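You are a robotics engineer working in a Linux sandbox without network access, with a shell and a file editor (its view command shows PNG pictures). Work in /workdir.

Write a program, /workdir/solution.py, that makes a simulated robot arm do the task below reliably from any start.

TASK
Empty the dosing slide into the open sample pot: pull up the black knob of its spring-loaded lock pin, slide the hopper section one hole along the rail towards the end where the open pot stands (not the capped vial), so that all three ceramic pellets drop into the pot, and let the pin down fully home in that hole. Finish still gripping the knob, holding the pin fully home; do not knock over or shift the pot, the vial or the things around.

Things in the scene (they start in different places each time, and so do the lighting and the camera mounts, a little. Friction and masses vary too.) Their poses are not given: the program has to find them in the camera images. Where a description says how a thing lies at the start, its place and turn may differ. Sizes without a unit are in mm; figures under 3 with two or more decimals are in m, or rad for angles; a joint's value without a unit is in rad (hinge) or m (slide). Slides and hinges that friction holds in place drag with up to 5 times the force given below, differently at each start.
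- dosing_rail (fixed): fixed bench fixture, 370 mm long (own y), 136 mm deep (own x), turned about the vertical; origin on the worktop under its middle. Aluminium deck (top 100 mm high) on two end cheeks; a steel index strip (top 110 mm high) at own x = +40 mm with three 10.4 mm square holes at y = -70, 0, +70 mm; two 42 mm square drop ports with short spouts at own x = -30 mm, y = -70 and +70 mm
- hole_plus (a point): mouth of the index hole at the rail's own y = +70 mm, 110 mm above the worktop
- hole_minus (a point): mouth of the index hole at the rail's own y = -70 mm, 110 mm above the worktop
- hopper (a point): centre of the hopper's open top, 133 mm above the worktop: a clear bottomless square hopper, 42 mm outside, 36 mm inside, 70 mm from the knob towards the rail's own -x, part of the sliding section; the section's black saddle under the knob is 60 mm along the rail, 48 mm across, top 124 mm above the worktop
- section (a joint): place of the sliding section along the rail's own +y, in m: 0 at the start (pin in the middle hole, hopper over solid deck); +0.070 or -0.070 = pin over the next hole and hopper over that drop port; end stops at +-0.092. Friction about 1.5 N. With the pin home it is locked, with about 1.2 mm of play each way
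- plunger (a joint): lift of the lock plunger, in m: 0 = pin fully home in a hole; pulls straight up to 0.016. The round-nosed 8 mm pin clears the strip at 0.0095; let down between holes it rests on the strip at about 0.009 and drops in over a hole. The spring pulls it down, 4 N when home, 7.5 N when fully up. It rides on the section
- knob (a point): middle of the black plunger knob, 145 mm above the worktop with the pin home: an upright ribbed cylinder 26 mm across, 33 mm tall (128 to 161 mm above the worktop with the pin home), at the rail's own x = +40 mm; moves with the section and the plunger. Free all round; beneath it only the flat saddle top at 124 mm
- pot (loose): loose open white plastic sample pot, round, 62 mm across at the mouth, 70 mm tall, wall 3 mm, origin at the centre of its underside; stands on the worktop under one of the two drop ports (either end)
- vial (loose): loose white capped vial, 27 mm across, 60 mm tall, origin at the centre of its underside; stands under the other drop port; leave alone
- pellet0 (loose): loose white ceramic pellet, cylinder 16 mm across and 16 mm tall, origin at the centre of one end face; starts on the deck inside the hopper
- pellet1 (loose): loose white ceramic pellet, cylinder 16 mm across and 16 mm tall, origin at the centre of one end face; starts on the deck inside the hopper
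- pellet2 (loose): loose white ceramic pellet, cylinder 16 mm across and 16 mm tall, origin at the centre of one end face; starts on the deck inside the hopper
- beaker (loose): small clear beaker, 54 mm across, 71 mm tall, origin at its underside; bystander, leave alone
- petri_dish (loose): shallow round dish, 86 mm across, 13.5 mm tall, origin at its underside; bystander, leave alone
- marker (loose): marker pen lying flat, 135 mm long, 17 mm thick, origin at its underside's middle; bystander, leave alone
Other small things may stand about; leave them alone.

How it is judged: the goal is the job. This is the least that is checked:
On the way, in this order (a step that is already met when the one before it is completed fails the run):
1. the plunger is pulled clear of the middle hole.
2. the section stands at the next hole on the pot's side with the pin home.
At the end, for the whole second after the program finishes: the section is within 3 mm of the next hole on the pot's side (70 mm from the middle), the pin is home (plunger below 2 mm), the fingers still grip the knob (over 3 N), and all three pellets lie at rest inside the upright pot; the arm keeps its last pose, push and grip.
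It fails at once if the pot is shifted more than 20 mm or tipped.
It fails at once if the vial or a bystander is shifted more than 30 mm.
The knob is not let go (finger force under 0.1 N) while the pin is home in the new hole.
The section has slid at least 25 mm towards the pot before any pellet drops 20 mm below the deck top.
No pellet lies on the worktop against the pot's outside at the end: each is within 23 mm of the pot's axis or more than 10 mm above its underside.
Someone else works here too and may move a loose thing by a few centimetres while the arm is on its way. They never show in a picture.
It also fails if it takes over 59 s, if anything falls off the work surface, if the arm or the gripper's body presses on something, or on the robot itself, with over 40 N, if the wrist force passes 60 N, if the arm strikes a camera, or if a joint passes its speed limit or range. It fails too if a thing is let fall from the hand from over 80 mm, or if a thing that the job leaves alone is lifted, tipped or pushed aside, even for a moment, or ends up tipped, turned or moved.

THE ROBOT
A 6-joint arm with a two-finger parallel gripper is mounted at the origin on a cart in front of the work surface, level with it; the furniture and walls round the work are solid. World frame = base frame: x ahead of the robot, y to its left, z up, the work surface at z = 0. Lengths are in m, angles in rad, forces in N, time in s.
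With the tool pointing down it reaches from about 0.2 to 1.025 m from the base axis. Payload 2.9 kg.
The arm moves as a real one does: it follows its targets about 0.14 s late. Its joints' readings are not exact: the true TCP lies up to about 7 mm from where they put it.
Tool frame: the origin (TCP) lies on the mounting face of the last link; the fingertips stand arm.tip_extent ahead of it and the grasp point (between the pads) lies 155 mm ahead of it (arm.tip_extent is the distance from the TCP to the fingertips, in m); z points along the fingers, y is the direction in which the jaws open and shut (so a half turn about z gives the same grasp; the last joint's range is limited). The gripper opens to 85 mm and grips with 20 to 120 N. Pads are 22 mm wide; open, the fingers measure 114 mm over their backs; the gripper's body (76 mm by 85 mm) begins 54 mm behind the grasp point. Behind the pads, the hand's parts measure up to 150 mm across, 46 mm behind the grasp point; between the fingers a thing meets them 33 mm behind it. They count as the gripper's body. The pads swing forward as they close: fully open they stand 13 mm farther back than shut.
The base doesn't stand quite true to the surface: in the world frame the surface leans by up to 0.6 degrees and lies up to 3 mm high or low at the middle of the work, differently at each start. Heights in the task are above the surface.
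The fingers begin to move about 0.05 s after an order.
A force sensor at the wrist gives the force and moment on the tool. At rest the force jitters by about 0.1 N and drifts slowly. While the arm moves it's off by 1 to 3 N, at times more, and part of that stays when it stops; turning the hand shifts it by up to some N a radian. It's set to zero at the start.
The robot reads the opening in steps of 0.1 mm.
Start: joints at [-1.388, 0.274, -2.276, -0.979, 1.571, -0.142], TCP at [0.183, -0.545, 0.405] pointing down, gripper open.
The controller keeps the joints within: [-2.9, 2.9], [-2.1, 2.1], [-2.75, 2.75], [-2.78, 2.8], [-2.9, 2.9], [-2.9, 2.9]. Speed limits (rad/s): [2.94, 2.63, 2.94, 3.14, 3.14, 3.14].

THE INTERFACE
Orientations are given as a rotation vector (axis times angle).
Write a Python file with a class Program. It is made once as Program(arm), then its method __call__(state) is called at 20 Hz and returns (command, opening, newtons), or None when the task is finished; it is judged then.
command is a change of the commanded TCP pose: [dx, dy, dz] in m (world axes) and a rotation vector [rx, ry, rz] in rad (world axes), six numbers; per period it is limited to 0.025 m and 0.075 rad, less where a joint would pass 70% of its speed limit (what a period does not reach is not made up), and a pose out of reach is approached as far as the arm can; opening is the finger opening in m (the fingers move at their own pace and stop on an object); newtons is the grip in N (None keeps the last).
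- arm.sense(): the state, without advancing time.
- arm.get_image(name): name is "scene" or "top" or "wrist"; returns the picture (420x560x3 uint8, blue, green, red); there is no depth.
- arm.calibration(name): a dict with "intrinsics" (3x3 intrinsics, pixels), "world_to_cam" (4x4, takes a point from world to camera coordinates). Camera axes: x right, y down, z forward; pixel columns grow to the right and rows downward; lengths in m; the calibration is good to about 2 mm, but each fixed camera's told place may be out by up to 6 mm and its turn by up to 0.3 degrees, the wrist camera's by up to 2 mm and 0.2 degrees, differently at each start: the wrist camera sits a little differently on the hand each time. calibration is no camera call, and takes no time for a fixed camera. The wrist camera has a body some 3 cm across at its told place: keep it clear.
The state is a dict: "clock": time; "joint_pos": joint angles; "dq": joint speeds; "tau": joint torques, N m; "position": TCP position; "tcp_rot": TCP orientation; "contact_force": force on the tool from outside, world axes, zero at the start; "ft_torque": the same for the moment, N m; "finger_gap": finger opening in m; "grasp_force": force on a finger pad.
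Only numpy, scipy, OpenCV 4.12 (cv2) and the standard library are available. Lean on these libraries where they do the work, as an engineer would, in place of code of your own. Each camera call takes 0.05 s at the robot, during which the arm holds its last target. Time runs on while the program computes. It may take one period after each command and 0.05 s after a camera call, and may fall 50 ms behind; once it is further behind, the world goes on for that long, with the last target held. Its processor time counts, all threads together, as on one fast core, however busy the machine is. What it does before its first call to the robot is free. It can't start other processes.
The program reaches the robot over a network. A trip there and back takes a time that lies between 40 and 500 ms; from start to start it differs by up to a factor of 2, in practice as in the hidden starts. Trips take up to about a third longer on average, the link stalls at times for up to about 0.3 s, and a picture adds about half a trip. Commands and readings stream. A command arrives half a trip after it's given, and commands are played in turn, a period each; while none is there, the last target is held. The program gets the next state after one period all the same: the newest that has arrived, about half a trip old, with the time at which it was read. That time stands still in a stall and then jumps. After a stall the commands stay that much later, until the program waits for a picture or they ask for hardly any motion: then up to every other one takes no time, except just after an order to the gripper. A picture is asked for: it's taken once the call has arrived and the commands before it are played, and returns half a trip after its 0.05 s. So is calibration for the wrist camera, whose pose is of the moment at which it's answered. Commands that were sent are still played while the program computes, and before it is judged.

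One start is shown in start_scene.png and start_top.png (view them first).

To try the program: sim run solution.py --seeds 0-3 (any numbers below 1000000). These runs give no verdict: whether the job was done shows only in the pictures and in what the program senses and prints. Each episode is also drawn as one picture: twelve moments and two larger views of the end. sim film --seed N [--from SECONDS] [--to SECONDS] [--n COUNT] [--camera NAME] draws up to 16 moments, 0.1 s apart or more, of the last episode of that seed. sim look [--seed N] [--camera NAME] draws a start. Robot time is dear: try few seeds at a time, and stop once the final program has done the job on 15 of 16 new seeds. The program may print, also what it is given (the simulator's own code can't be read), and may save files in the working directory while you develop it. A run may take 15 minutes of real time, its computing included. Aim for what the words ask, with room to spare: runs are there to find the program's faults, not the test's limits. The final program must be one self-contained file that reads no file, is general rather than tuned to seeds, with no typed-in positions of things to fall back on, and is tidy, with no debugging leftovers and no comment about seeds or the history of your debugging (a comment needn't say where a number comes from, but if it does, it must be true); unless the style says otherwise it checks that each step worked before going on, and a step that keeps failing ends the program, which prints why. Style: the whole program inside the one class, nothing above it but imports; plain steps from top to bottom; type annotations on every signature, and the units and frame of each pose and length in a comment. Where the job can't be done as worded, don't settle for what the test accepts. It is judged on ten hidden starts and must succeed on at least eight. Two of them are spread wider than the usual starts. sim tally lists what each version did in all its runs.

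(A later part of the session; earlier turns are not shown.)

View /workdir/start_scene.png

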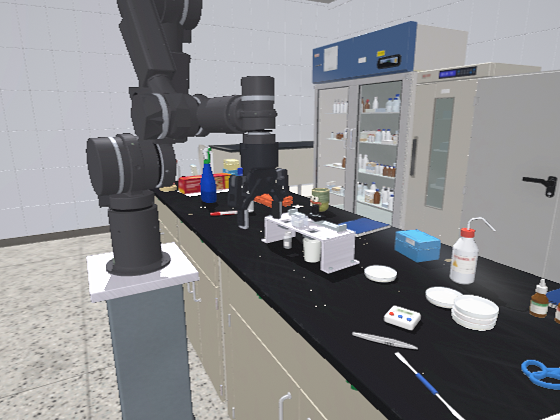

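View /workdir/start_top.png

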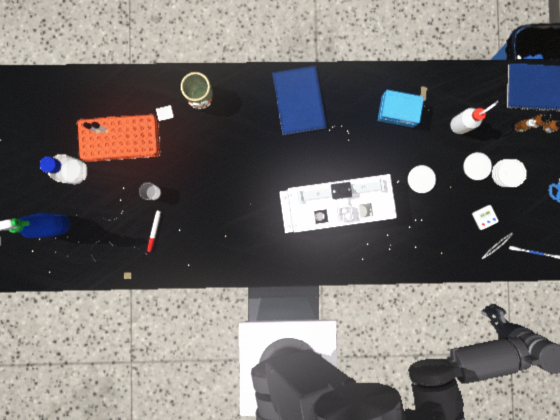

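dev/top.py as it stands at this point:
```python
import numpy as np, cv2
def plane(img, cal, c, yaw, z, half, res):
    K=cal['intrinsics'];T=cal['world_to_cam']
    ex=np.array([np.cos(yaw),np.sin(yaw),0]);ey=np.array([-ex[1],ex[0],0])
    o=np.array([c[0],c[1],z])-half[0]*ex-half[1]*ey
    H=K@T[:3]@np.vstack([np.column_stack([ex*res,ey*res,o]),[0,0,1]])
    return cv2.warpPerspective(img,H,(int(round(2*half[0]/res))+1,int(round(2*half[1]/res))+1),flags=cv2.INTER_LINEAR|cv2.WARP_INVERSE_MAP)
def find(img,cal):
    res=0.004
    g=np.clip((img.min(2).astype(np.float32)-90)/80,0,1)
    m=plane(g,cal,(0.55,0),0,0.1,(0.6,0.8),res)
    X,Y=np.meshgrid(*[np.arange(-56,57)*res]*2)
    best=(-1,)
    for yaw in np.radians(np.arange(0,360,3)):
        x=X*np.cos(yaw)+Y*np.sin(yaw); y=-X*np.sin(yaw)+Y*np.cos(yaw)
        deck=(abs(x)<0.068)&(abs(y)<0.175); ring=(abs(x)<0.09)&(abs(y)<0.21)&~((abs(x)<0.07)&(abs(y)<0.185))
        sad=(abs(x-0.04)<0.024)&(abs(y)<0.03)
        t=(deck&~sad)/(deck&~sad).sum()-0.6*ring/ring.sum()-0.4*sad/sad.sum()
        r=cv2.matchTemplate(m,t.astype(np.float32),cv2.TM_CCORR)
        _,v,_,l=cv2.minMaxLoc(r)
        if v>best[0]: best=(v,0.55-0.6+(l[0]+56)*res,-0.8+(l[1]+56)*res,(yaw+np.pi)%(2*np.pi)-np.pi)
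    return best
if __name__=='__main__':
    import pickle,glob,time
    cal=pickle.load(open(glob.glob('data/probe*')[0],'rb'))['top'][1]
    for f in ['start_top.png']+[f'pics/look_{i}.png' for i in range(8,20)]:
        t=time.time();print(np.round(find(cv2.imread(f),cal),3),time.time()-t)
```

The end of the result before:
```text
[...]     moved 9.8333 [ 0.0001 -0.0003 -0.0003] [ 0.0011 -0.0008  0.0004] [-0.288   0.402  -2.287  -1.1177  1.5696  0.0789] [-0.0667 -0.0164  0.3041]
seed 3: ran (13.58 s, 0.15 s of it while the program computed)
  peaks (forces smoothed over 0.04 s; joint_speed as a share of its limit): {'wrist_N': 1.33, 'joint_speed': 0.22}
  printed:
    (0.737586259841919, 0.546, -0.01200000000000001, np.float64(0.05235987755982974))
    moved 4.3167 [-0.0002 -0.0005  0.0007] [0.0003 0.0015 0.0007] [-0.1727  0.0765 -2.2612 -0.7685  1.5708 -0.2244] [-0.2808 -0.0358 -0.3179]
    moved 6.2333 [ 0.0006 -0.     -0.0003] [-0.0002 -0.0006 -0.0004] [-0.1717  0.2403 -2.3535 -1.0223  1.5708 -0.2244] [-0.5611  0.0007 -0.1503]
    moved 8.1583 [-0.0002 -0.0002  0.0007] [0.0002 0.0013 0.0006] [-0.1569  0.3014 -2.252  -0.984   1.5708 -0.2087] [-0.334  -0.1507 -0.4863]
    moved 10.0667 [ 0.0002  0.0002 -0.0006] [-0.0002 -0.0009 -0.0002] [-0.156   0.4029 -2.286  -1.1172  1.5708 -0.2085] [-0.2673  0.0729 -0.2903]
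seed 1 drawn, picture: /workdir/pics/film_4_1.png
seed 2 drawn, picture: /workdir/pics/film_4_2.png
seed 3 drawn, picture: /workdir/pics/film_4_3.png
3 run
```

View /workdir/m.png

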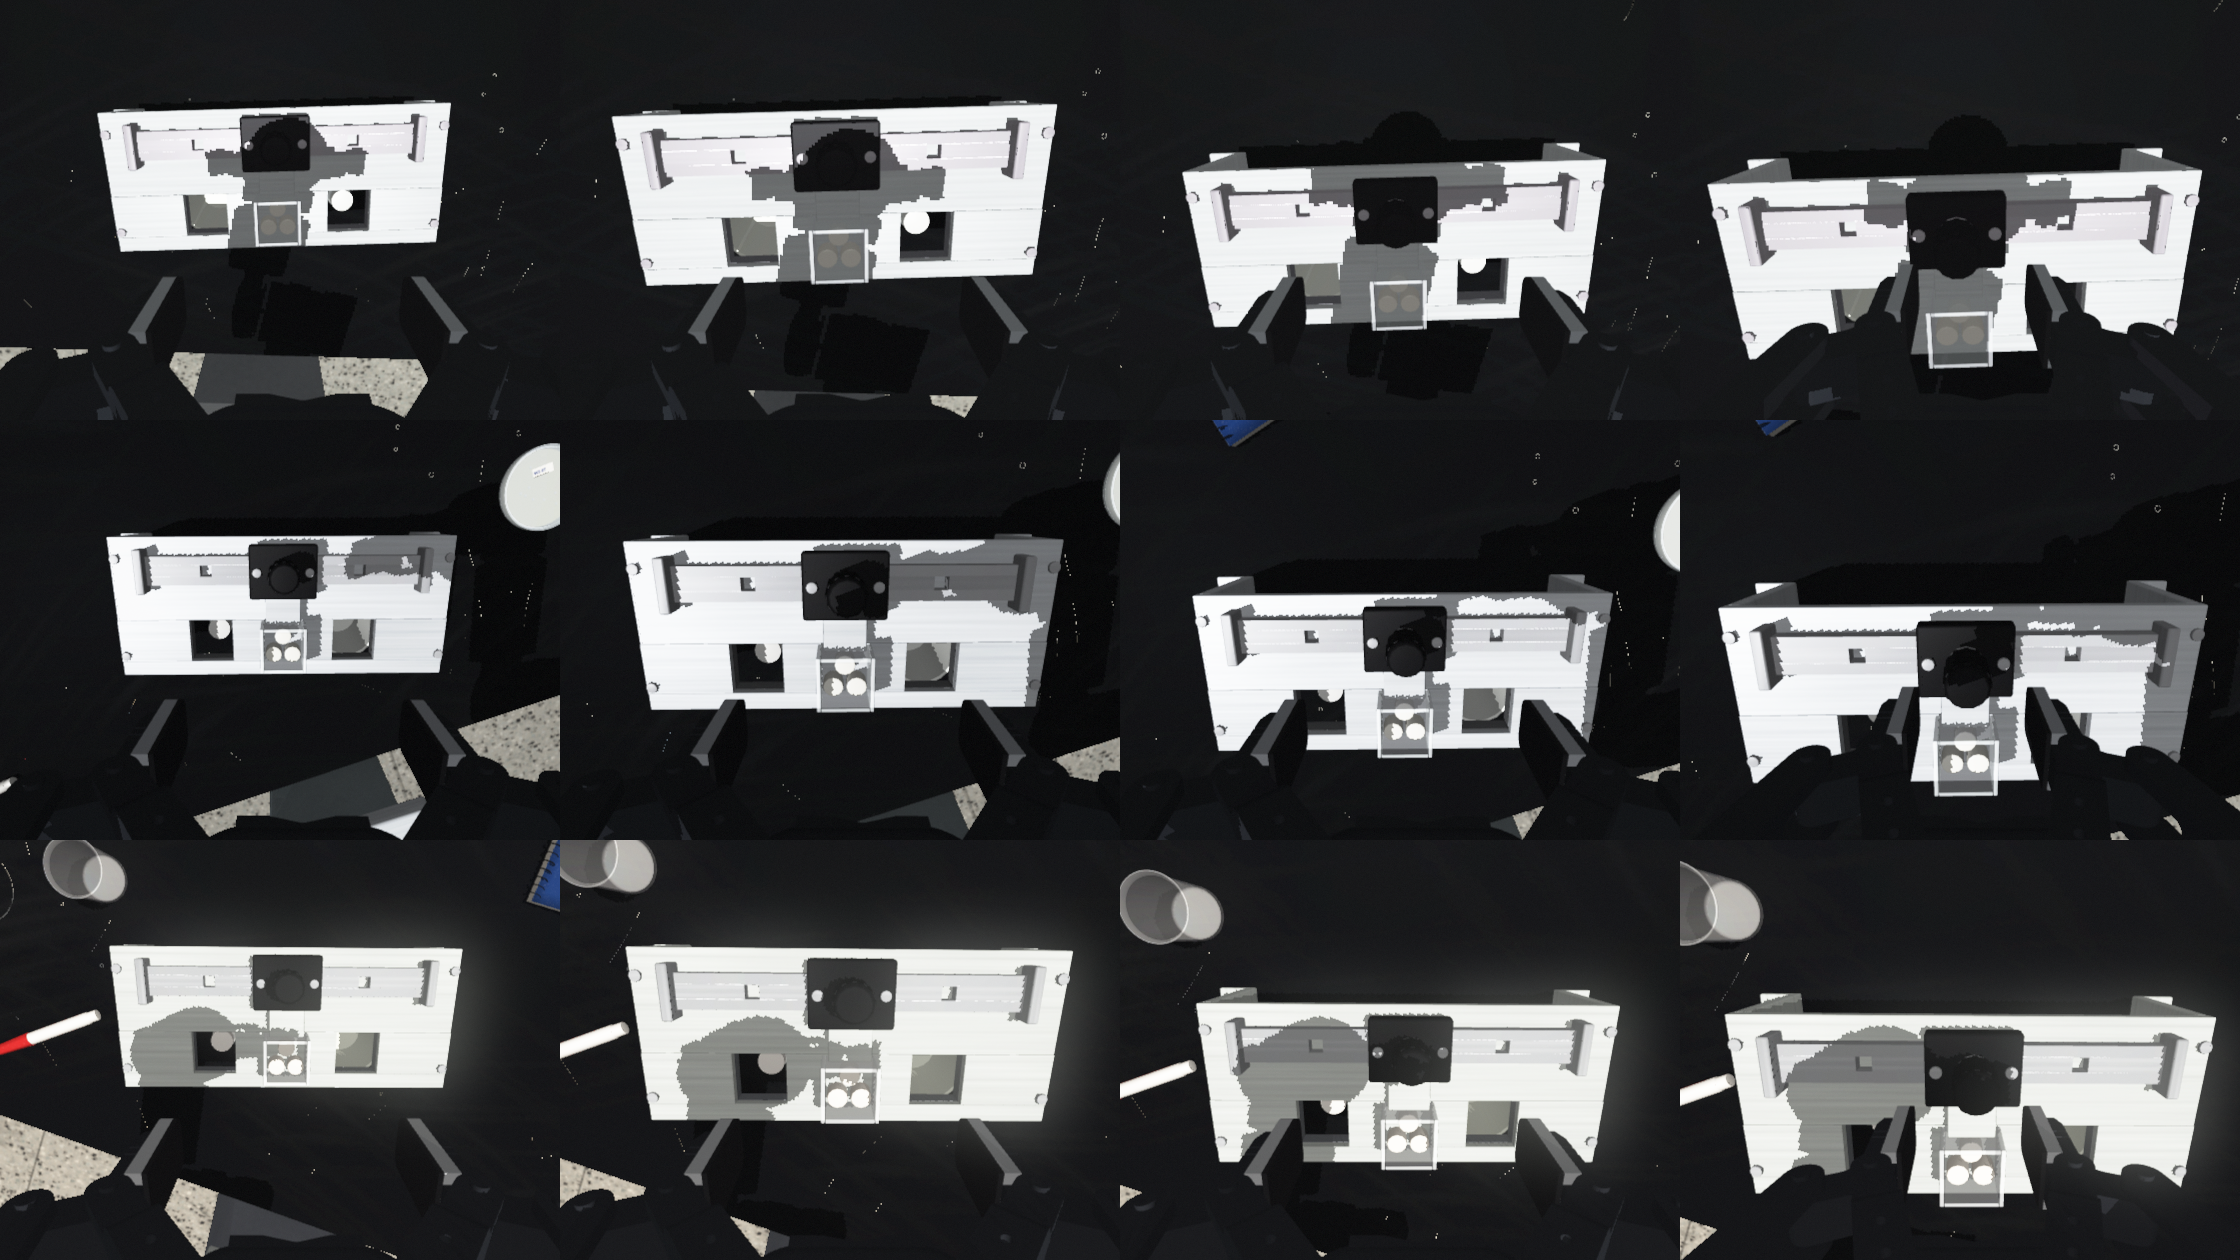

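```bash
cd /workdir; cat > dev/rect.py <<'E'
import pickle,glob,cv2,numpy as np,sys
sys.path.insert(0,'dev')
from top import *
from scipy.spatial.transform import Rotation as R
np.set_printoptions(precision=4,suppress=True)
rows=[]
for f in sorted(glob.glob('data/p2*')):
    D=pickle.load(open(f,'rb')); _,x,y,yaw=find(D[0][1],D[0][2]); row=[]
    for d in D[1:]:
        C=np.linalg.inv(d[2]['world_to_cam']); r=R.from_rotvec(d[3]['tcp_rot'])
        print(r.inv().apply(C[:3,3]-d[3]['position']),(r.inv()*R.from_matrix(C[:3,:3])).as_euler('xyz',degrees=True),d[2]['intrinsics'][[0,0,1],[0,2,2]],d[3]['finger_gap'])
    for d in (D[1],D[2],D[4]):
        im=plane(d[1],d[2],(x,y),yaw,0.1,(0.1,0.2),0.0005)
        im=np.ascontiguousarray(np.rot90(im)[:,::-1]).transpose(1,0,2)[::-1]
        row.append((255*(im/255.)**0.6).astype(np.uint8))
    rows.append(np.hstack(row))
cv2.imwrite('m.png',np.vstack(rows))
E
python3 dev/rect.py
```

View /workdir/m.png

```text
[ 0.0764 -0.0047  0.0312] [-17.4008   0.0287  90.0101] [369.1892 279.2499 209.9584] 0.085042
[ 0.0764 -0.0047  0.0312] [-17.4026   0.0305  90.0114] [369.1892 279.2499 209.9584] 0.085042
[ 0.0764 -0.0048  0.0312] [-17.4041   0.0294  90.0092] [369.1892 279.2499 209.9584] 0.085042
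[ 0.0764 -0.0047  0.0312] [-17.4042   0.0281  90.0115] [369.1892 279.2499 209.9584] 0.085042
[ 0.0764 -0.0048  0.0312] [-17.4054   0.0298  90.0081] [369.1892 279.2499 209.9584] 0.045046
[ 0.0764 -0.0048  0.0312] [-17.4039   0.0283  90.0109] [369.1892 279.2499 209.9584] 0.085042
[ 0.0764 -0.0047  0.0313] [-17.4107   0.028   90.0125] [369.1892 279.2499 209.9584] 0.085042
[ 0.0764 -0.0047  0.0312] [-17.4076   0.0276  90.0107] [369.1892 279.2499 209.9584] 0.085042
[ 0.0764 -0.0047  0.0312] [-17.405    0.0296  90.0102] [369.1892 279.2499 209.9584] 0.085042
[ 0.0764 -0.0048  0.0312] [-17.4085   0.0289  90.0095] [369.1892 279.2499 209.9584] 0.045046
[ 0.0764 -0.0047  0.0312] [-17.4035   0.0286  90.0097] [369.1892 279.2499 209.9584] 0.085042
[ 0.0764 -0.0048  0.0312] [-17.4035   0.0283  90.0097] [369.1892 279.2499 209.9584] 0.085042
[ 0.0764 -0.0048  0.0312] [-17.4031   0.0268  90.0075] [369.1892 279.2499 209.9584] 0.085042
[ 0.0764 -0.0048  0.0312] [-17.403    0.0278  90.0088] [369.1892 279.2499 209.9584] 0.085042
[ 0.0764 -0.0048  0.0312] [-17.4025   0.0283  90.0101] [369.1892 279.2499 209.9584] 0.045046
```

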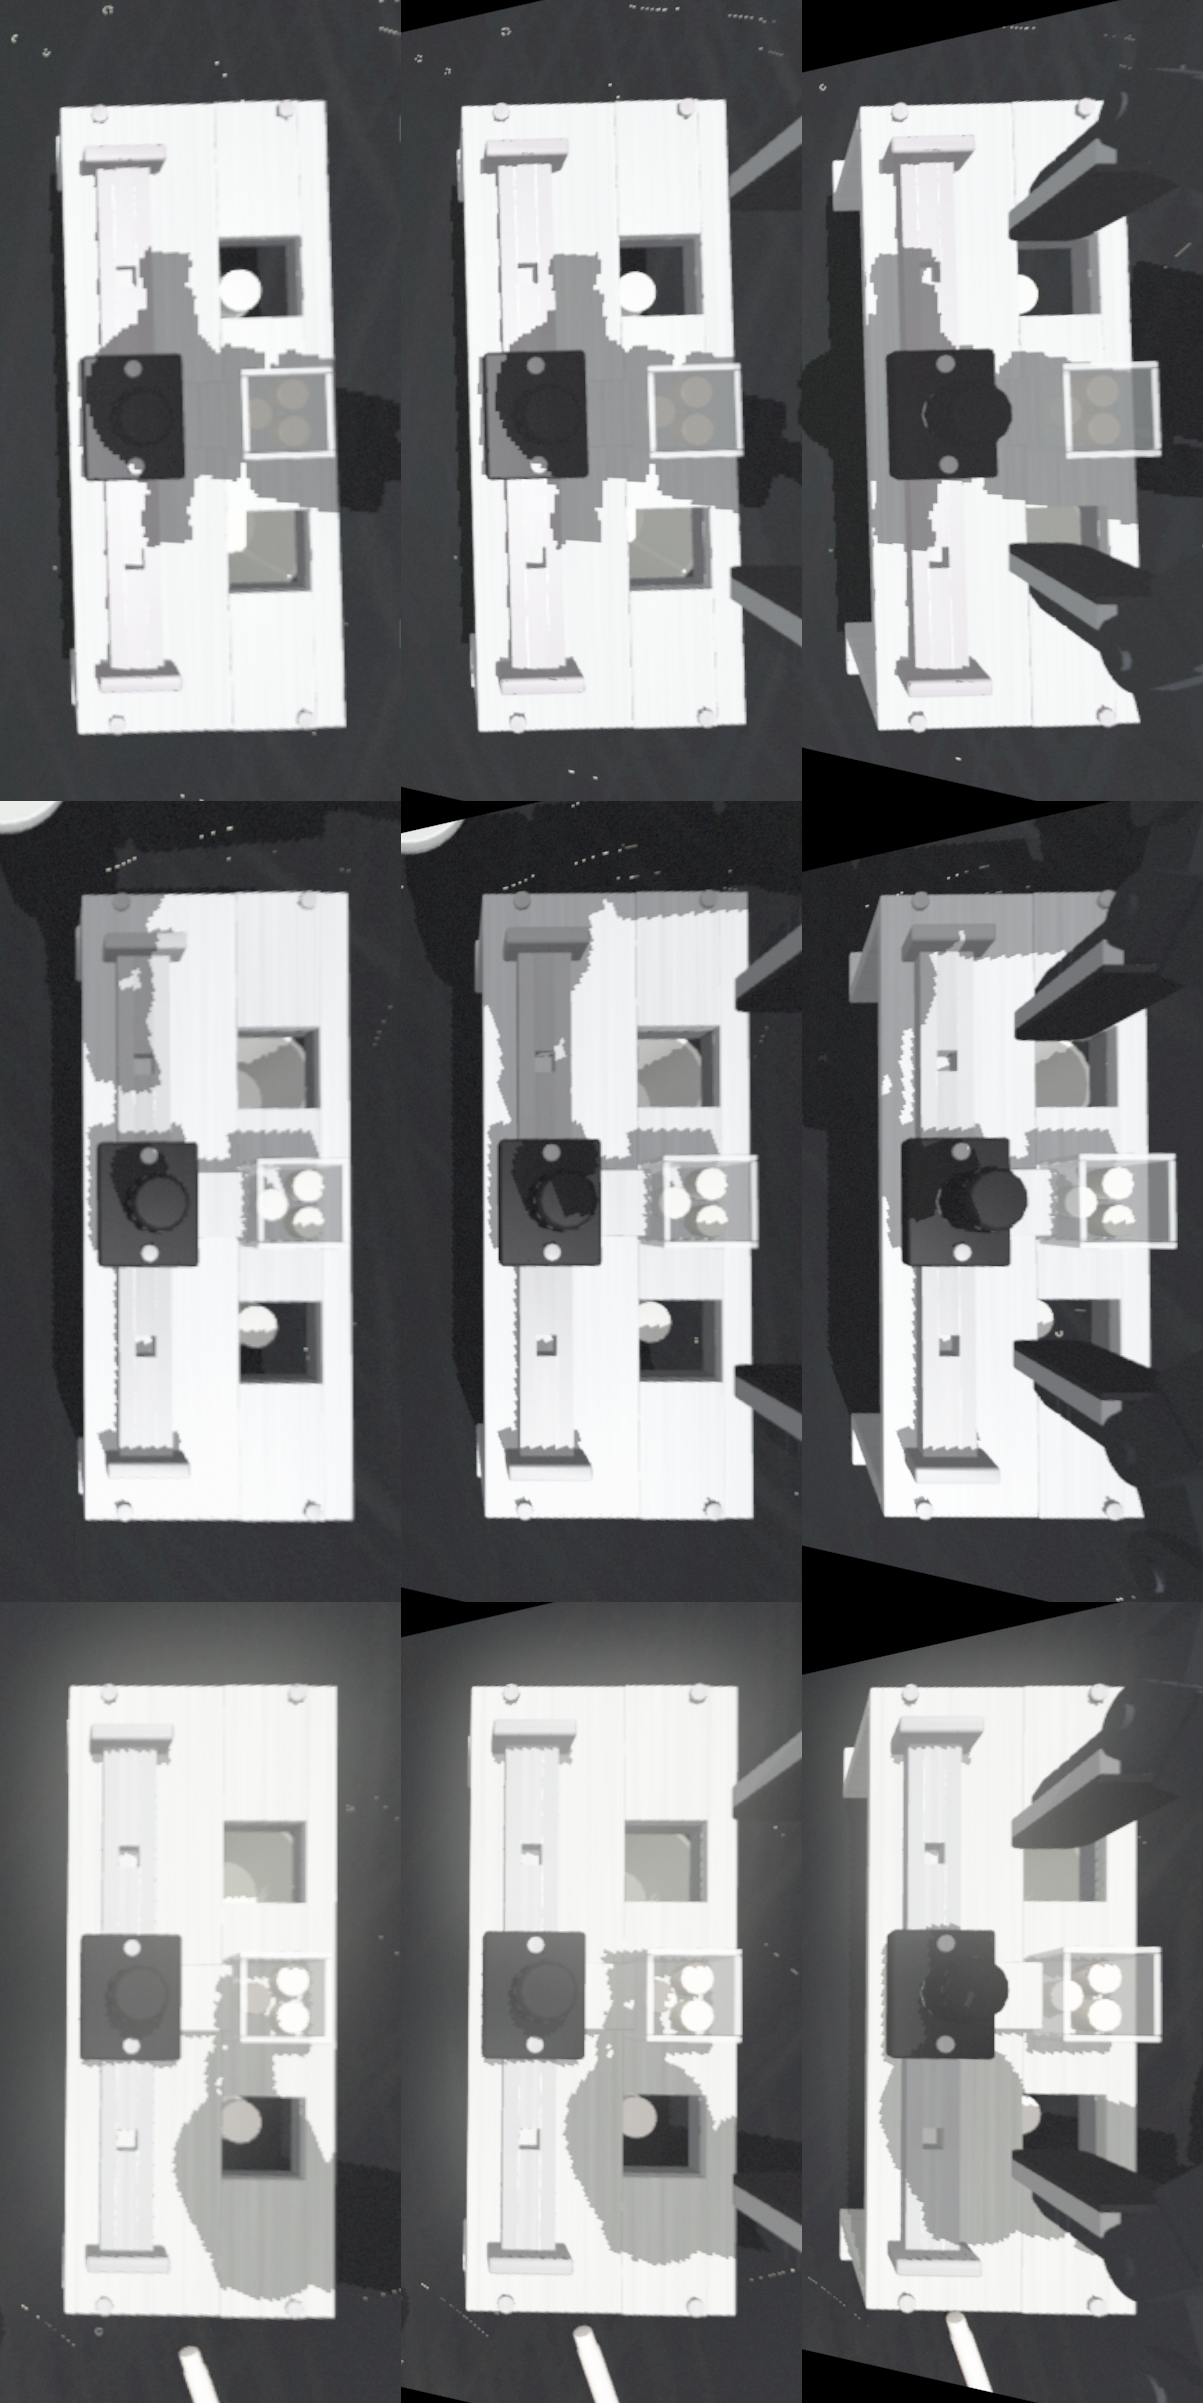

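```bash
cd /workdir; cat > dev/fit.py <<'E'
import pickle,glob,cv2,numpy as np,sys
sys.path.insert(0,'dev')
from top import *
from scipy.spatial.transform import Rotation as R
from scipy.optimize import least_squares
from scipy.ndimage import map_coordinates
np.set_printoptions(precision=2,suppress=True,linewidth=160)
def model(d):
    xa,xb,L,sx,sy=d
    P=[];N=[];G=[]
    def e(a,b,n,k,g):
        P.append(np.linspace(a,b,k));N.append(np.tile(n,(k,1)));G.append(np.full(k,g))
    e((xb,-.11,.1),(xb,.11,.1),(1,0,0),30,0)
    for s in(1,-1):
        e((xa,s*.035,.1),(xa,s*.15,.1),(-1,0,0),15,1)
        e((-.06,s*L,.1),(.06,s*L,.1),(0,s,0),20,2)
        e((.02,s*sy,.124),(.06,s*sy,.124),(0,-s,0),12,3)
        e((.04+s*sx,-.026,.124),(.04+s*sx,.026,.124),(-s,0,0),12,4+(s>0))
    return np.vstack(P),np.vstack(N),np.concatenate(G)
def proj(P,pose,cal):
    W=R.from_euler('xyz',pose[3:]).apply(P-[0,0,.1])+pose[:3]; T=cal['world_to_cam']
    c=(W@T[:3,:3].T+T[:3,3])@cal['intrinsics'].T
    return c[:,:2]/c[:,2:]
def edges(img,cal,pose,d,rng):
    P,N,G=model(d); g=img.astype(np.float32).mean(2)
    u=proj(P,pose,cal); t=proj(P+1e-3*np.cross(N,[0,0,1]),pose,cal)-u; n=np.c_[-t[:,1],t[:,0]]; n/=np.linalg.norm(n,axis=1)[:,None]
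    n*=np.sign(((proj(P+1e-3*N,pose,cal)-u)*n).sum(1))[:,None]
    s=np.arange(-rng,rng+.01,.25); q=u[:,None]+s[None,:,None]*n[:,None]
    f=lambda k: map_coordinates(g,[q[...,1]+k*n[:,1:],q[...,0]+k*n[:,:1]],order=1)
    a,b=f(-1.5),f(1.5)
    sc=np.log((a+10)/(b+10)); i=sc.argmax(1); k=np.arange(len(i))
    gr=np.clip(f(-.5)-f(.5),0,None)**2*(abs(s[None]-s[i][:,None])<=2)+1e-9
    o=(gr*s).sum(1)/gr.sum(1)
    return u+o[:,None]*n,n,sc[k,i]>.4
d0=np.array([-.066,.066,.156,.024,.03])
if __name__=='__main__':
  for f in sorted(glob.glob('data/p2*')):
    D=pickle.load(open(f,'rb')); _,x,y,yaw=find(D[0][1],D[0][2])
    pose=np.array([x,y,.1,0,0,yaw]);d=d0.copy(); V=D[1:5]
    for rng in (14,6,3,3):
        E=[edges(v[1],v[2],pose,d,rng) for v in V]
        def res(p):
            P,_,G=model(p[6:])
            return np.concatenate([(((proj(P,p[:6],v[2])-e[0])*e[1]).sum(1))[e[2]&((j<2)|((G!=0)&(G!=1)&(G!=5)))] for j,(v,e) in enumerate(zip(V,E))]+[(p[6:]-d0)*(1e5 if rng>3 else 10),p[3:5]*30])
        r=least_squares(res,np.r_[pose,d],loss='soft_l1',f_scale=.3,x_scale=.001); pose,d=r.x[:6],r.x[6:]
    print(pose[:3]*1e3,np.degrees(pose[3:]),d*1e3,np.median(abs(r.fun)))
    for v in V:
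        e=edges(v[1],v[2],pose,d0,4);P,_,G=model(d0)
        r=least_squares(lambda p:np.r_[((proj(P,p,v[2])-e[0])*e[1]).sum(1)[e[2]],p[3:5]*100],pose,loss='cauchy',f_scale=.5,x_scale=.001)
        rr=((proj(P,r.x,v[2])-e[0])*e[1]).sum(1)
        print('  ',r.x[:3]*1e3,np.degrees(r.x[3:]),e[2].mean(),np.array([np.median(rr[G==g]) for g in range(6)]))
E
python3 dev/fit.py
```

```text
[542.1   -5.86  94.6 ] [0.64 0.28 4.53] [-66.11  69.18 159.66  24.38  29.78] 0.22807072104671258
   [545.12  -5.06 101.  ] [0.72 0.79 4.55] 1.0 [-0.18 -0.15  0.06 -0.62  2.74 -3.14]
   [543.71  -5.18  99.67] [ 0.2  -1.07  4.76] 0.9797297297297297 [-1.8   0.01 -0.   -1.43  0.21 -0.61]
   [545.01  -5.3   99.82] [ 0.3  -0.34  4.76] 0.8108108108108109 [-1.05  0.13 -0.06 -0.55  0.89 -0.18]
   [545.17  -5.37  98.65] [0.44 0.08 4.55] 0.7027027027027027 [-0.43  0.    0.02 -0.94  1.7  -0.41]
[531.89 -67.13  93.65] [  0.64   0.89 -20.81] [-66.21  69.44 160.35  24.01  29.87] 0.2045631682329137
   [535.39 -67.25 100.7 ] [  0.16   1.41 -20.64] 1.0 [-0.21 -0.16  0.04 -0.95  2.41 -3.92]
   [534.83 -67.73  98.92] [  0.38   1.16 -20.75] 0.9662162162162162 [-0.19 -0.07  0.01 -1.27  2.3  -3.96]
   [535.42 -68.8   99.19] [  0.9    0.5  -21.09] 0.7905405405405406 [-0.14  0.03  0.04 -0.9   0.63  0.06]
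   [533.75 -67.21  94.79] [  1.38   1.98 -21.48] 0.5337837837837838 [-1.33 -0.04 -1.29 -0.31  2.35 -0.11]
[543.87 212.4   95.77] [ 0.56  1.27 23.48] [-65.51  69.7  159.45  23.77  29.75] 0.3034798676185644
   [546.57 214.84 102.49] [ 0.12  1.29 23.58] 1.0 [-0.1  -0.02 -0.01 -0.5   2.03 -3.98]
   [546.37 213.79 100.61] [ 0.46  1.16 23.52] 0.9932432432432432 [-0.02  0.13 -0.02 -1.08  2.18 -4.57]
   [547.12 214.53 100.86] [ 0.18  0.76 23.59] 0.9256756756756757 [-0.21  0.01  0.   -0.94  1.12 -0.57]
   [546.72 214.12  99.63] [ 0.34  1.19 23.54] 0.8513513513513513 [-0.13  0.17  0.03 -1.58  1.48 -0.93]
```

```bash
cd /workdir; sed -e 's/^d0=.*/d0=np.array([-.066,.070,.160,.024,.03])/' -i dev/fit.py
sed -e 's/^    return np.vstack(P)/    for s in (1,-1):\n        e((-.045,s*.049,.1),(-.015,s*.049,.1),(0,-s,0),8,6);e((-.045,s*.091,.1),(-.015,s*.091,.1),(0,s,0),8,7);e((-.009,s*.055,.1),(-.009,s*.085,.1),(1,0,0),8,8);e((-.051,s*.055,.1),(-.051,s*.085,.1),(-1,0,0),8,9)\n        for k in range(1,5): N[-k]=-N[-k]\n&/' -e 's/range(6)/range(10)/' -e 's/V=D\[1:5\]/V=D[1:3]/' dev/fit.py > dev/fit2.py; python3 dev/fit.py; python3 dev/fit2.py
```

```text
[542.07  -5.87  94.58] [0.64 0.29 4.53] [-66.1   69.2  159.68  24.37  29.77] 0.22345070570105563
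   [541.27  -4.75  92.95] [0.67 0.43 4.57] 1.0 [ 0.12  0.05 -0.06 -0.12  0.03  1.32]
   [541.35  -5.87  93.7 ] [0.7  0.27 4.5 ] 0.9932432432432432 [ 0.18  0.07 -0.13 -0.28 -0.08  1.48]
   [542.18  -5.88  94.15] [0.63 0.71 4.54] 0.9121621621621622 [-0.07 -0.02  0.03 -0.14  0.87  1.17]
   [542.01  -6.17  94.19] [0.61 0.49 4.54] 0.8716216216216216 [ 0.04 -0.03 -0.03 -0.21  0.55  2.49]
[531.87 -67.13  93.71] [  0.64   0.95 -20.81] [-66.13  69.46 160.34  24.    29.87] 0.19321941594617204
   [531.67 -66.16  92.77] [  0.67   1.21 -20.76] 1.0 [ 0.23  0.1  -0.14 -0.08 -0.07  0.23]
   [531.67 -67.09  93.74] [  0.64   1.06 -20.81] 0.9864864864864865 [ 0.36  0.15 -0.18 -0.19 -0.14  0.33]
   [532.9  -67.58  94.6 ] [  0.7    1.14 -20.65] 0.9324324324324325 [ 0.26 -0.06 -0.06 -0.23 -0.    1.77]
   [532.32 -67.61  94.28] [  0.67   1.22 -20.62] 0.8513513513513513 [ 0.06  0.2  -0.06 -0.36  0.31  2.4 ]
[543.87 212.4   95.81] [ 0.55  1.27 23.48] [-65.5   69.7  159.44  23.77  29.76] 0.30441100358542744
   [543.56 213.28  94.78] [ 0.47  1.17 23.51] 1.0 [ 0.07  0.07  0.    0.11 -0.17 -0.12]
   [543.47 212.32  94.59] [ 0.53  1.2  23.5 ] 0.9932432432432432 [ 0.14  0.13 -0.09 -0.02 -0.24  0.03]
   [543.96 212.33  94.86] [ 0.53  1.21 23.46] 0.9256756756756757 [ 0.12  0.09 -0.09 -0.2  -0.28  2.6 ]
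   [543.59 211.8   94.67] [ 0.62  1.43 23.42] 0.8783783783783784 [ 0.12  0.08 -0.12 -0.25 -0.33  3.01]
[541.7   -5.49  94.09] [0.64 0.71 4.54] [-65.76  69.51 159.86  24.44  29.88] 0.23965848576038387
   [541.25  -4.75  92.88] [0.67 0.39 4.56] 0.9622641509433962 [ 0.07  0.03 -0.11 -0.12 -0.01  1.36 -0.3  -0.36 -0.07 -0.06]
   [541.34  -5.87  93.73] [0.69 0.29 4.5 ] 0.9669811320754716 [ 0.15  0.12 -0.16 -0.28 -0.11  1.61 -0.35 -0.14 -0.12  0.02]
[531.71 -66.74  93.43] [  0.62   1.27 -20.79] [-65.82  69.71 160.18  24.07  29.86] 0.18800803530718094
   [531.65 -66.15  92.7 ] [  0.68   1.19 -20.76] 0.9811320754716981 [ 0.22  0.08 -0.18 -0.08 -0.07  0.25 -0.21 -0.38  0.02 -0.02]
   [531.63 -67.09  93.75] [  0.65   1.09 -20.82] 0.9811320754716981 [ 0.33  0.18 -0.2  -0.21 -0.15  0.38 -0.25 -0.2   0.02  0.09]
[543.52 212.61  94.32] [ 0.47  1.25 23.53] [-65.98  69.9  160.28  23.94  30.19] 0.3349366310261091
   [543.59 213.22  94.7 ] [ 0.5   1.12 23.53] 0.9386792452830188 [ 0.07  0.01 -0.06  0.04 -0.16 -0.09 -0.32 -0.52 -0.1  -0.31]
   [543.5  212.24  94.59] [ 0.54  1.21 23.52] 0.9528301886792453 [ 0.15  0.13 -0.13 -0.1  -0.22  0.03 -0.27 -0.71 -0.06 -0.03]
```

```bash
cd /workdir; cat > solution.py <<'E'
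from collections.abc import Generator
from typing import Any

import cv2
import numpy as np
from scipy.ndimage import map_coordinates
from scipy.optimize import least_squares
from scipy.spatial.transform import Rotation


class Program:
    """Empties the dosing slide into the open pot.

    Units are m, rad, N and s. "World" is the robot's base frame as the joint readings give it.
    "Rail" has its origin on the worktop under the rail's middle, y along the rail, x towards
    the knob and z up. A rail pose is six numbers: the world position of the rail point
    (0, 0, DECK_TOP), then the rail's roll, pitch and yaw about the world axes.
    """

    Order = tuple[list[float], float, float]  # TCP step (m, rad; world), opening (m), grip (N)
    Step = Generator[Order, None, Any]

    # The fixture (m, rail frame). The deck's outline was measured in wrist pictures.
    DECK_TOP = 0.100
    DECK_NEAR, DECK_FAR, DECK_END = -0.066, 0.070, 0.160
    SADDLE_TOP, SADDLE_HALF_X, SADDLE_HALF_Y = 0.124, 0.024, 0.030
    KNOB_X, KNOB_WIDTH = 0.040, 0.026
    PORT_X = -0.030
    PITCH = 0.070

    # TCP places (m, rail frame); the hand points down and its jaws close along the rail.
    SURVEY = (-0.005, 0.0, 0.420)
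    HOVER = (KNOB_X, 0.0, 0.360)
    FINGERTIP_Z = 0.134  # height of the fingertips on the knob

    PERIOD = 0.05  # s
    WIDE, NARROW = 0.085, 0.050  # finger openings, m
    GRIP = 40.0  # N
    LIFT = 0.013  # m; the pin clears the strip at 0.0095 and stops at 0.016

    def __init__(self, arm: Any) -> None:
        self.arm = arm
        self.state: dict[str, Any] = {}
        self.opening = self.WIDE
        self.zero = np.zeros(3)  # wrist reading with the hand free (N, world)
        self.steps = self.job()

    def __call__(self, state: dict[str, Any]) -> Order | None:
        self.state = state
        try:
            return next(self.steps, None)
        except RuntimeError as reason:
            print(f"Stopped: {reason}")
            return None

    def job(self) -> Step:
        rail = self.find_rail_from_above()
        yield from self.move_over(rail, self.SURVEY, 0.30)
        rail, view = self.fit_rail(rail)
        print(rail, self.port_levels(rail, view))
        lv = self.port_levels(rail, view)
        side = 1 if lv[0] > lv[1] else -1
        yield from self.move_over(rail, self.HOVER, 0.10)
        rail, view = self.fit_rail(rail)
        print(rail)
        self.opening = self.NARROW
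        yield from self.move_over(rail, (self.KNOB_X, 0.0, self.FINGERTIP_Z + self.arm.tip_extent), 0.05)
        self.look()
        self.zero = self.state["contact_force"].copy()
        self.axes = Rotation.from_euler("z", rail[5]).as_matrix()
        self.opening = 0.0
        yield from self.wait(1.5)
        self.look()
        for d, t in [((0.001, 0, 0), 0.3), ((-0.001, 0, 0), 0.3), ((0, 0, -0.001), .3), ((0, 0, 0.014), 2), ((0, side * 0.07, 0), 4), ((0, 0, -0.0135), 2.5)]:
            yield from self.glide(self.axes @ d, np.zeros(3), t)
            yield from self.wait(0.8)
            self.look()

    def order(self, shift: np.ndarray, turn: np.ndarray) -> Order:
        return [*shift, *turn], self.opening, self.GRIP

    def wait(self, seconds: float) -> Step:
        for _ in range(round(seconds / self.PERIOD)):
            yield self.order(np.zeros(3), np.zeros(3))

    def glide(self, shift: np.ndarray, turn: np.ndarray, seconds: float) -> Step:
        phase = np.linspace(0.0, np.pi, round(seconds / self.PERIOD) + 1)
        for share in np.diff(-np.cos(phase) / 2):
            yield self.order(shift * share, turn * share)

    def move_over(self, rail: np.ndarray, place: tuple[float, float, float], speed: float) -> Step:
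        goal = self.to_world(rail, np.array(place))
        facing = Rotation.from_euler("xyz", rail[3:]) * Rotation.from_euler("x", np.pi)
        shift = goal - self.state["position"]
        turn = (facing * Rotation.from_rotvec(self.state["tcp_rot"]).inv()).as_rotvec()
        yield from self.glide(shift, turn, max(np.linalg.norm(shift) / speed, np.linalg.norm(turn) / 0.6, 0.5))
        yield from self.wait(0.8)

    def look(self, camera: str = "wrist") -> tuple[np.ndarray, np.ndarray]:
        """A grey picture and the 3x4 matrix that takes world points (m) to its pixels."""
        picture = self.arm.get_image(camera)
        told = self.arm.calibration(camera)
        return picture.min(axis=2).astype(np.float32), np.asarray(told["intrinsics"]) @ np.asarray(told["world_to_cam"])[:3]

    def to_world(self, rail: np.ndarray, points: np.ndarray) -> np.ndarray:
        return Rotation.from_euler("xyz", rail[3:]).apply(points - [0.0, 0.0, self.DECK_TOP]) + rail[:3]

    def to_pixels(self, rail: np.ndarray, points: np.ndarray, camera: np.ndarray) -> np.ndarray:
        rays = self.to_world(rail, points) @ camera[:, :3].T + camera[:, 3]
        return rays[:, :2] / rays[:, 2:]

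    def find_rail_from_above(self) -> np.ndarray:
        grey, camera = self.look("top")
        cell, corner, size, half = 0.004, np.array([0.0, -0.8]), (290, 400), 56
        plan_to_world = np.array([[cell, 0, corner[0]], [0, cell, corner[1]], [0, 0, self.DECK_TOP], [0, 0, 1]])
        plan = cv2.warpPerspective(np.clip((grey - 90) / 80, 0, 1), camera @ plan_to_world, size,
                                   flags=cv2.INTER_LINEAR | cv2.WARP_INVERSE_MAP)
        u, v = np.meshgrid(*[np.arange(-half, half + 1) * cell] * 2)
        best, rail = -1, None
        for yaw in np.radians(np.arange(-180, 180, 2)):
            x, y = u * np.cos(yaw) + v * np.sin(yaw), v * np.cos(yaw) - u * np.sin(yaw)
            saddle = (abs(x - self.KNOB_X) < self.SADDLE_HALF_X) & (abs(y) < self.SADDLE_HALF_Y)
            deck = (x > self.DECK_NEAR) & (x < self.DECK_FAR) & (abs(y) < self.DECK_END) & ~saddle
            bench = (abs(x) < 0.09) & (abs(y) < 0.20) & ((abs(x) > 0.072) | (abs(y) > 0.175))
            template = deck / deck.sum() - 0.6 * bench / bench.sum() - 0.4 * saddle / saddle.sum()
            _, score, _, at = cv2.minMaxLoc(cv2.matchTemplate(plan, template.astype(np.float32), cv2.TM_CCORR))
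            if score > best:
                best, rail = score, np.r_[corner + (np.array(at) + half) * cell, self.DECK_TOP, 0, 0, yaw]
        print(best, rail)
        return rail

    def outline(self) -> tuple[np.ndarray, np.ndarray]:
        edges = [((self.DECK_FAR, -0.11, self.DECK_TOP), (self.DECK_FAR, 0.11, self.DECK_TOP), (1, 0, 0), 30)]
        for s in (1, -1):
            edges += [((self.DECK_NEAR, s * 0.035, self.DECK_TOP), (self.DECK_NEAR, s * 0.15, self.DECK_TOP), (-1, 0, 0), 15),
                      ((-0.06, s * self.DECK_END, self.DECK_TOP), (0.06, s * self.DECK_END, self.DECK_TOP), (0, s, 0), 20),
                      ((0.02, s * self.SADDLE_HALF_Y, self.SADDLE_TOP), (0.06, s * self.SADDLE_HALF_Y, self.SADDLE_TOP), (0, -s, 0), 12)]
        return (np.vstack([np.linspace(a, b, n) for a, b, _, n in edges]), np.vstack([np.tile(d, (n, 1)) for _, _, d, n in edges]))

    def fit_rail(self, rail: np.ndarray) -> Any:
        grey, camera = view = self.look()
        points, darkwards = self.outline()
        for reach in (18, 8, 3):
            pixels = self.to_pixels(rail, points, camera)
            along = self.to_pixels(rail, points + 1e-3 * np.cross(darkwards, [0, 0, 1]), camera) - pixels
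            normal = np.c_[along[:, 1], -along[:, 0]] / np.linalg.norm(along, axis=1, keepdims=True)
            normal *= np.sign(((self.to_pixels(rail, points + 1e-3 * darkwards, camera) - pixels) * normal).sum(1))[:, None]
            s = np.arange(-reach - 1.5, reach + 1.6, 0.25)
            q = pixels[:, None] + s[None, :, None] * normal[:, None]
            p = map_coordinates(grey, [q[..., 1], q[..., 0]], order=1, mode="nearest")
            contrast = np.log((p[:, :-12] + 10) / (p[:, 12:] + 10))
            s = s[6:-6]
            w = np.clip(p[:, 4:-8] - p[:, 8:-4], 0, None) ** 2 * (abs(s - s[contrast.argmax(1), None]) <= 2) + 1e-9
            found = pixels + normal * ((w * s).sum(1) / w.sum(1))[:, None]
            seen = contrast.max(1) > 0.4
            fit = least_squares(lambda r: np.r_[((self.to_pixels(r, points, camera) - found) * normal).sum(1)[seen], 30 * r[3:5]],
                                rail, loss="soft_l1" if reach > 3 else "cauchy", f_scale=0.5, x_scale=1e-3)
            rail = fit.x
        print("inliers", (abs(fit.fun[:-2]) < 1).sum() / len(points))
        return rail, view

    def port_levels(self, rail: np.ndarray, view: Any) -> Any:
        grey, camera = view
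        out = []
        for s in (1, -1):
            g = np.mgrid[-0.012:0.012:13j, -0.012:0.012:13j].reshape(2, -1).T
            px = self.to_pixels(rail, np.c_[g + [self.PORT_X, s * self.PITCH], np.full(len(g), 0.085)], camera)
            out.append(np.percentile(map_coordinates(grey, px.T[::-1], order=1), 20))
        return out
E
cat > dev/wrap.txt <<'E'


import pickle as _p, time as _t
_Base = Program
class _Arm:
    def __init__(s, a, log): s.a=a; s.log=log; s.tip_extent=a.tip_extent
    def sense(s): return s.a.sense()
    def get_image(s,n):
        i=s.a.get_image(n); s.log['img'].append([n,i,None,s.a.sense()['clock']]); return i
    def calibration(s,n):
        c=s.a.calibration(n)
        if s.log['img'] and s.log['img'][-1][2] is None: s.log['img'][-1][2]=c
        return c
class Program(_Base):
    def __init__(s, arm):
        np.set_printoptions(precision=4,suppress=True,linewidth=160)
        s.log={'img':[],'st':[]}; super().__init__(_Arm(arm,s.log))
    def __call__(s, st):
        o=super().__call__(st); s.log['st'].append((st,o))
        if o is None:
            n='/workdir/data/run_%d.pkl'%(_t.time()*1000%1e10); s.log['axes']=getattr(s,'axes',np.eye(3)); s.log['zero']=s.zero; _p.dump(s.log,open(n,'wb')); print(n)
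        return o
E
cat > dev/plot.py <<'E'
import pickle,sys,numpy as np,cv2
def panel(t,Y,title,h=200,w=900):
    im=np.full((h,w,3),255,np.uint8); lo,hi=min(Y.min(),0),max(Y.max(),1e-3); 
    f=lambda y:(h-10-(y-lo)/(hi-lo)*(h-30))
    step=[s for s in (.2,.5,1,2,5,10,20,50,100) if (hi-lo)/s<8][0]
    for v in np.arange(np.ceil(lo/step)*step,hi,step):
        cv2.line(im,(0,int(f(v))),(w,int(f(v))),(220,)*3); cv2.putText(im,'%g'%round(v,1),(0,int(f(v))),0,.4,(0,0,0))
    x=40+(t-t[0])/(t[-1]-t[0])*(w-50)
    for s in range(int(t[0])+1,int(t[-1])+1):
        xx=int(40+(s-t[0])/(t[-1]-t[0])*(w-50)); cv2.line(im,(xx,0),(xx,h),(235,)*3); cv2.putText(im,str(s),(xx,h-1),0,.35,(0,0,0))
    for k,c in zip(range(Y.shape[1]),[(0,0,255),(0,160,0),(255,0,0),(0,0,0)]): cv2.polylines(im,[np.c_[x,f(Y[:,k])].astype(np.int32)],False,c,1,cv2.LINE_AA)
    cv2.putText(im,title,(50,12),0,.45,(0,0,0)); return im
cols=[];ims=[]
for f in sys.argv[1:]:
    L=pickle.load(open(f,'rb')); S=L['st'][:-1]; A=L['axes']
    i0=[i for i,(s,o) in enumerate(S) if o[1]<0.04][0]; S=S[i0-10:]
    t=np.array([s['clock'] for s,o in S]); P=(np.array([s['position'] for s,o in S])-S[10][0]['position'])@A*1e3
    C=np.cumsum([o[0][:3] for s,o in S],0)@A*1e3; C-=C[10]
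    F=(np.array([s['contact_force'] for s,o in S])-L['zero'])@A
    G=np.array([[s['grasp_force'],s['finger_gap']*1e3] for s,o in S])
    cols.append(np.vstack([panel(t,F,f+' F xyz=rgb',300),panel(t,np.c_[P[:,0],C[:,0],P[:,2],C[:,2]],'x, xcmd, z, zcmd',300),panel(t,np.c_[P[:,1],C[:,1]],'y ycmd'),panel(t,G,'grip gap',150)]))
    I=[i[1] for i in L['img']]; ims.append(np.hstack([I[k] for k in (1,2,3,-1)]))
cv2.imwrite('m.png',np.hstack(cols)); cv2.imwrite('m2.png',np.vstack(ims))
E
cat solution.py dev/wrap.txt > dev/t.py; sim run dev/t.py --seeds 1-2; python3 dev/plot.py $(ls data/run_* | tail -2)
```

View /workdir/m.png

View /workdir/m2.png

```text
seed 1: ran (30.05 s, 0.2 s of it while the program computed)
  peaks (forces smoothed over 0.04 s; joint_speed as a share of its limit): {'wrist_N': 46.75, 'joint_speed': 0.4}
  printed:
    0.8661931753158569 [0.548  0.216  0.1    0.     0.     0.4189]
    inliers 0.9838709677419355
    [0.5434 0.2128 0.0947 0.0085 0.0168 0.4102] [np.float32(18.406143), np.float32(129.59981)]
    inliers 0.8387096774193549
    [0.5441 0.212  0.095  0.0108 0.0216 0.4095]
    /workdir/data/run_9221637241.pkl
seed 2: ran (28.88 s, 0.21 s of it while the program computed)
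  peaks (forces smoothed over 0.04 s; joint_speed as a share of its limit): {'wrist_N': 38.41, 'joint_speed': 0.34}
  printed:
    0.8990408182144165 [ 0.54  -0.072  0.1    0.     0.    -0.384]
    inliers 1.0
    [ 0.5317 -0.0669  0.0936  0.0115  0.0098 -0.3639] [np.float32(15.996596), np.float32(87.81285)]
    inliers 0.8225806451612904
    [ 0.5323 -0.0676  0.0942  0.0118  0.0183 -0.3596]
    /workdir/data/run_9221634616.pkl
seed 1 drawn, picture: /workdir/pics/film_6_1.png
seed 2 drawn, picture: /workdir/pics/film_6_2.png
2 run
```

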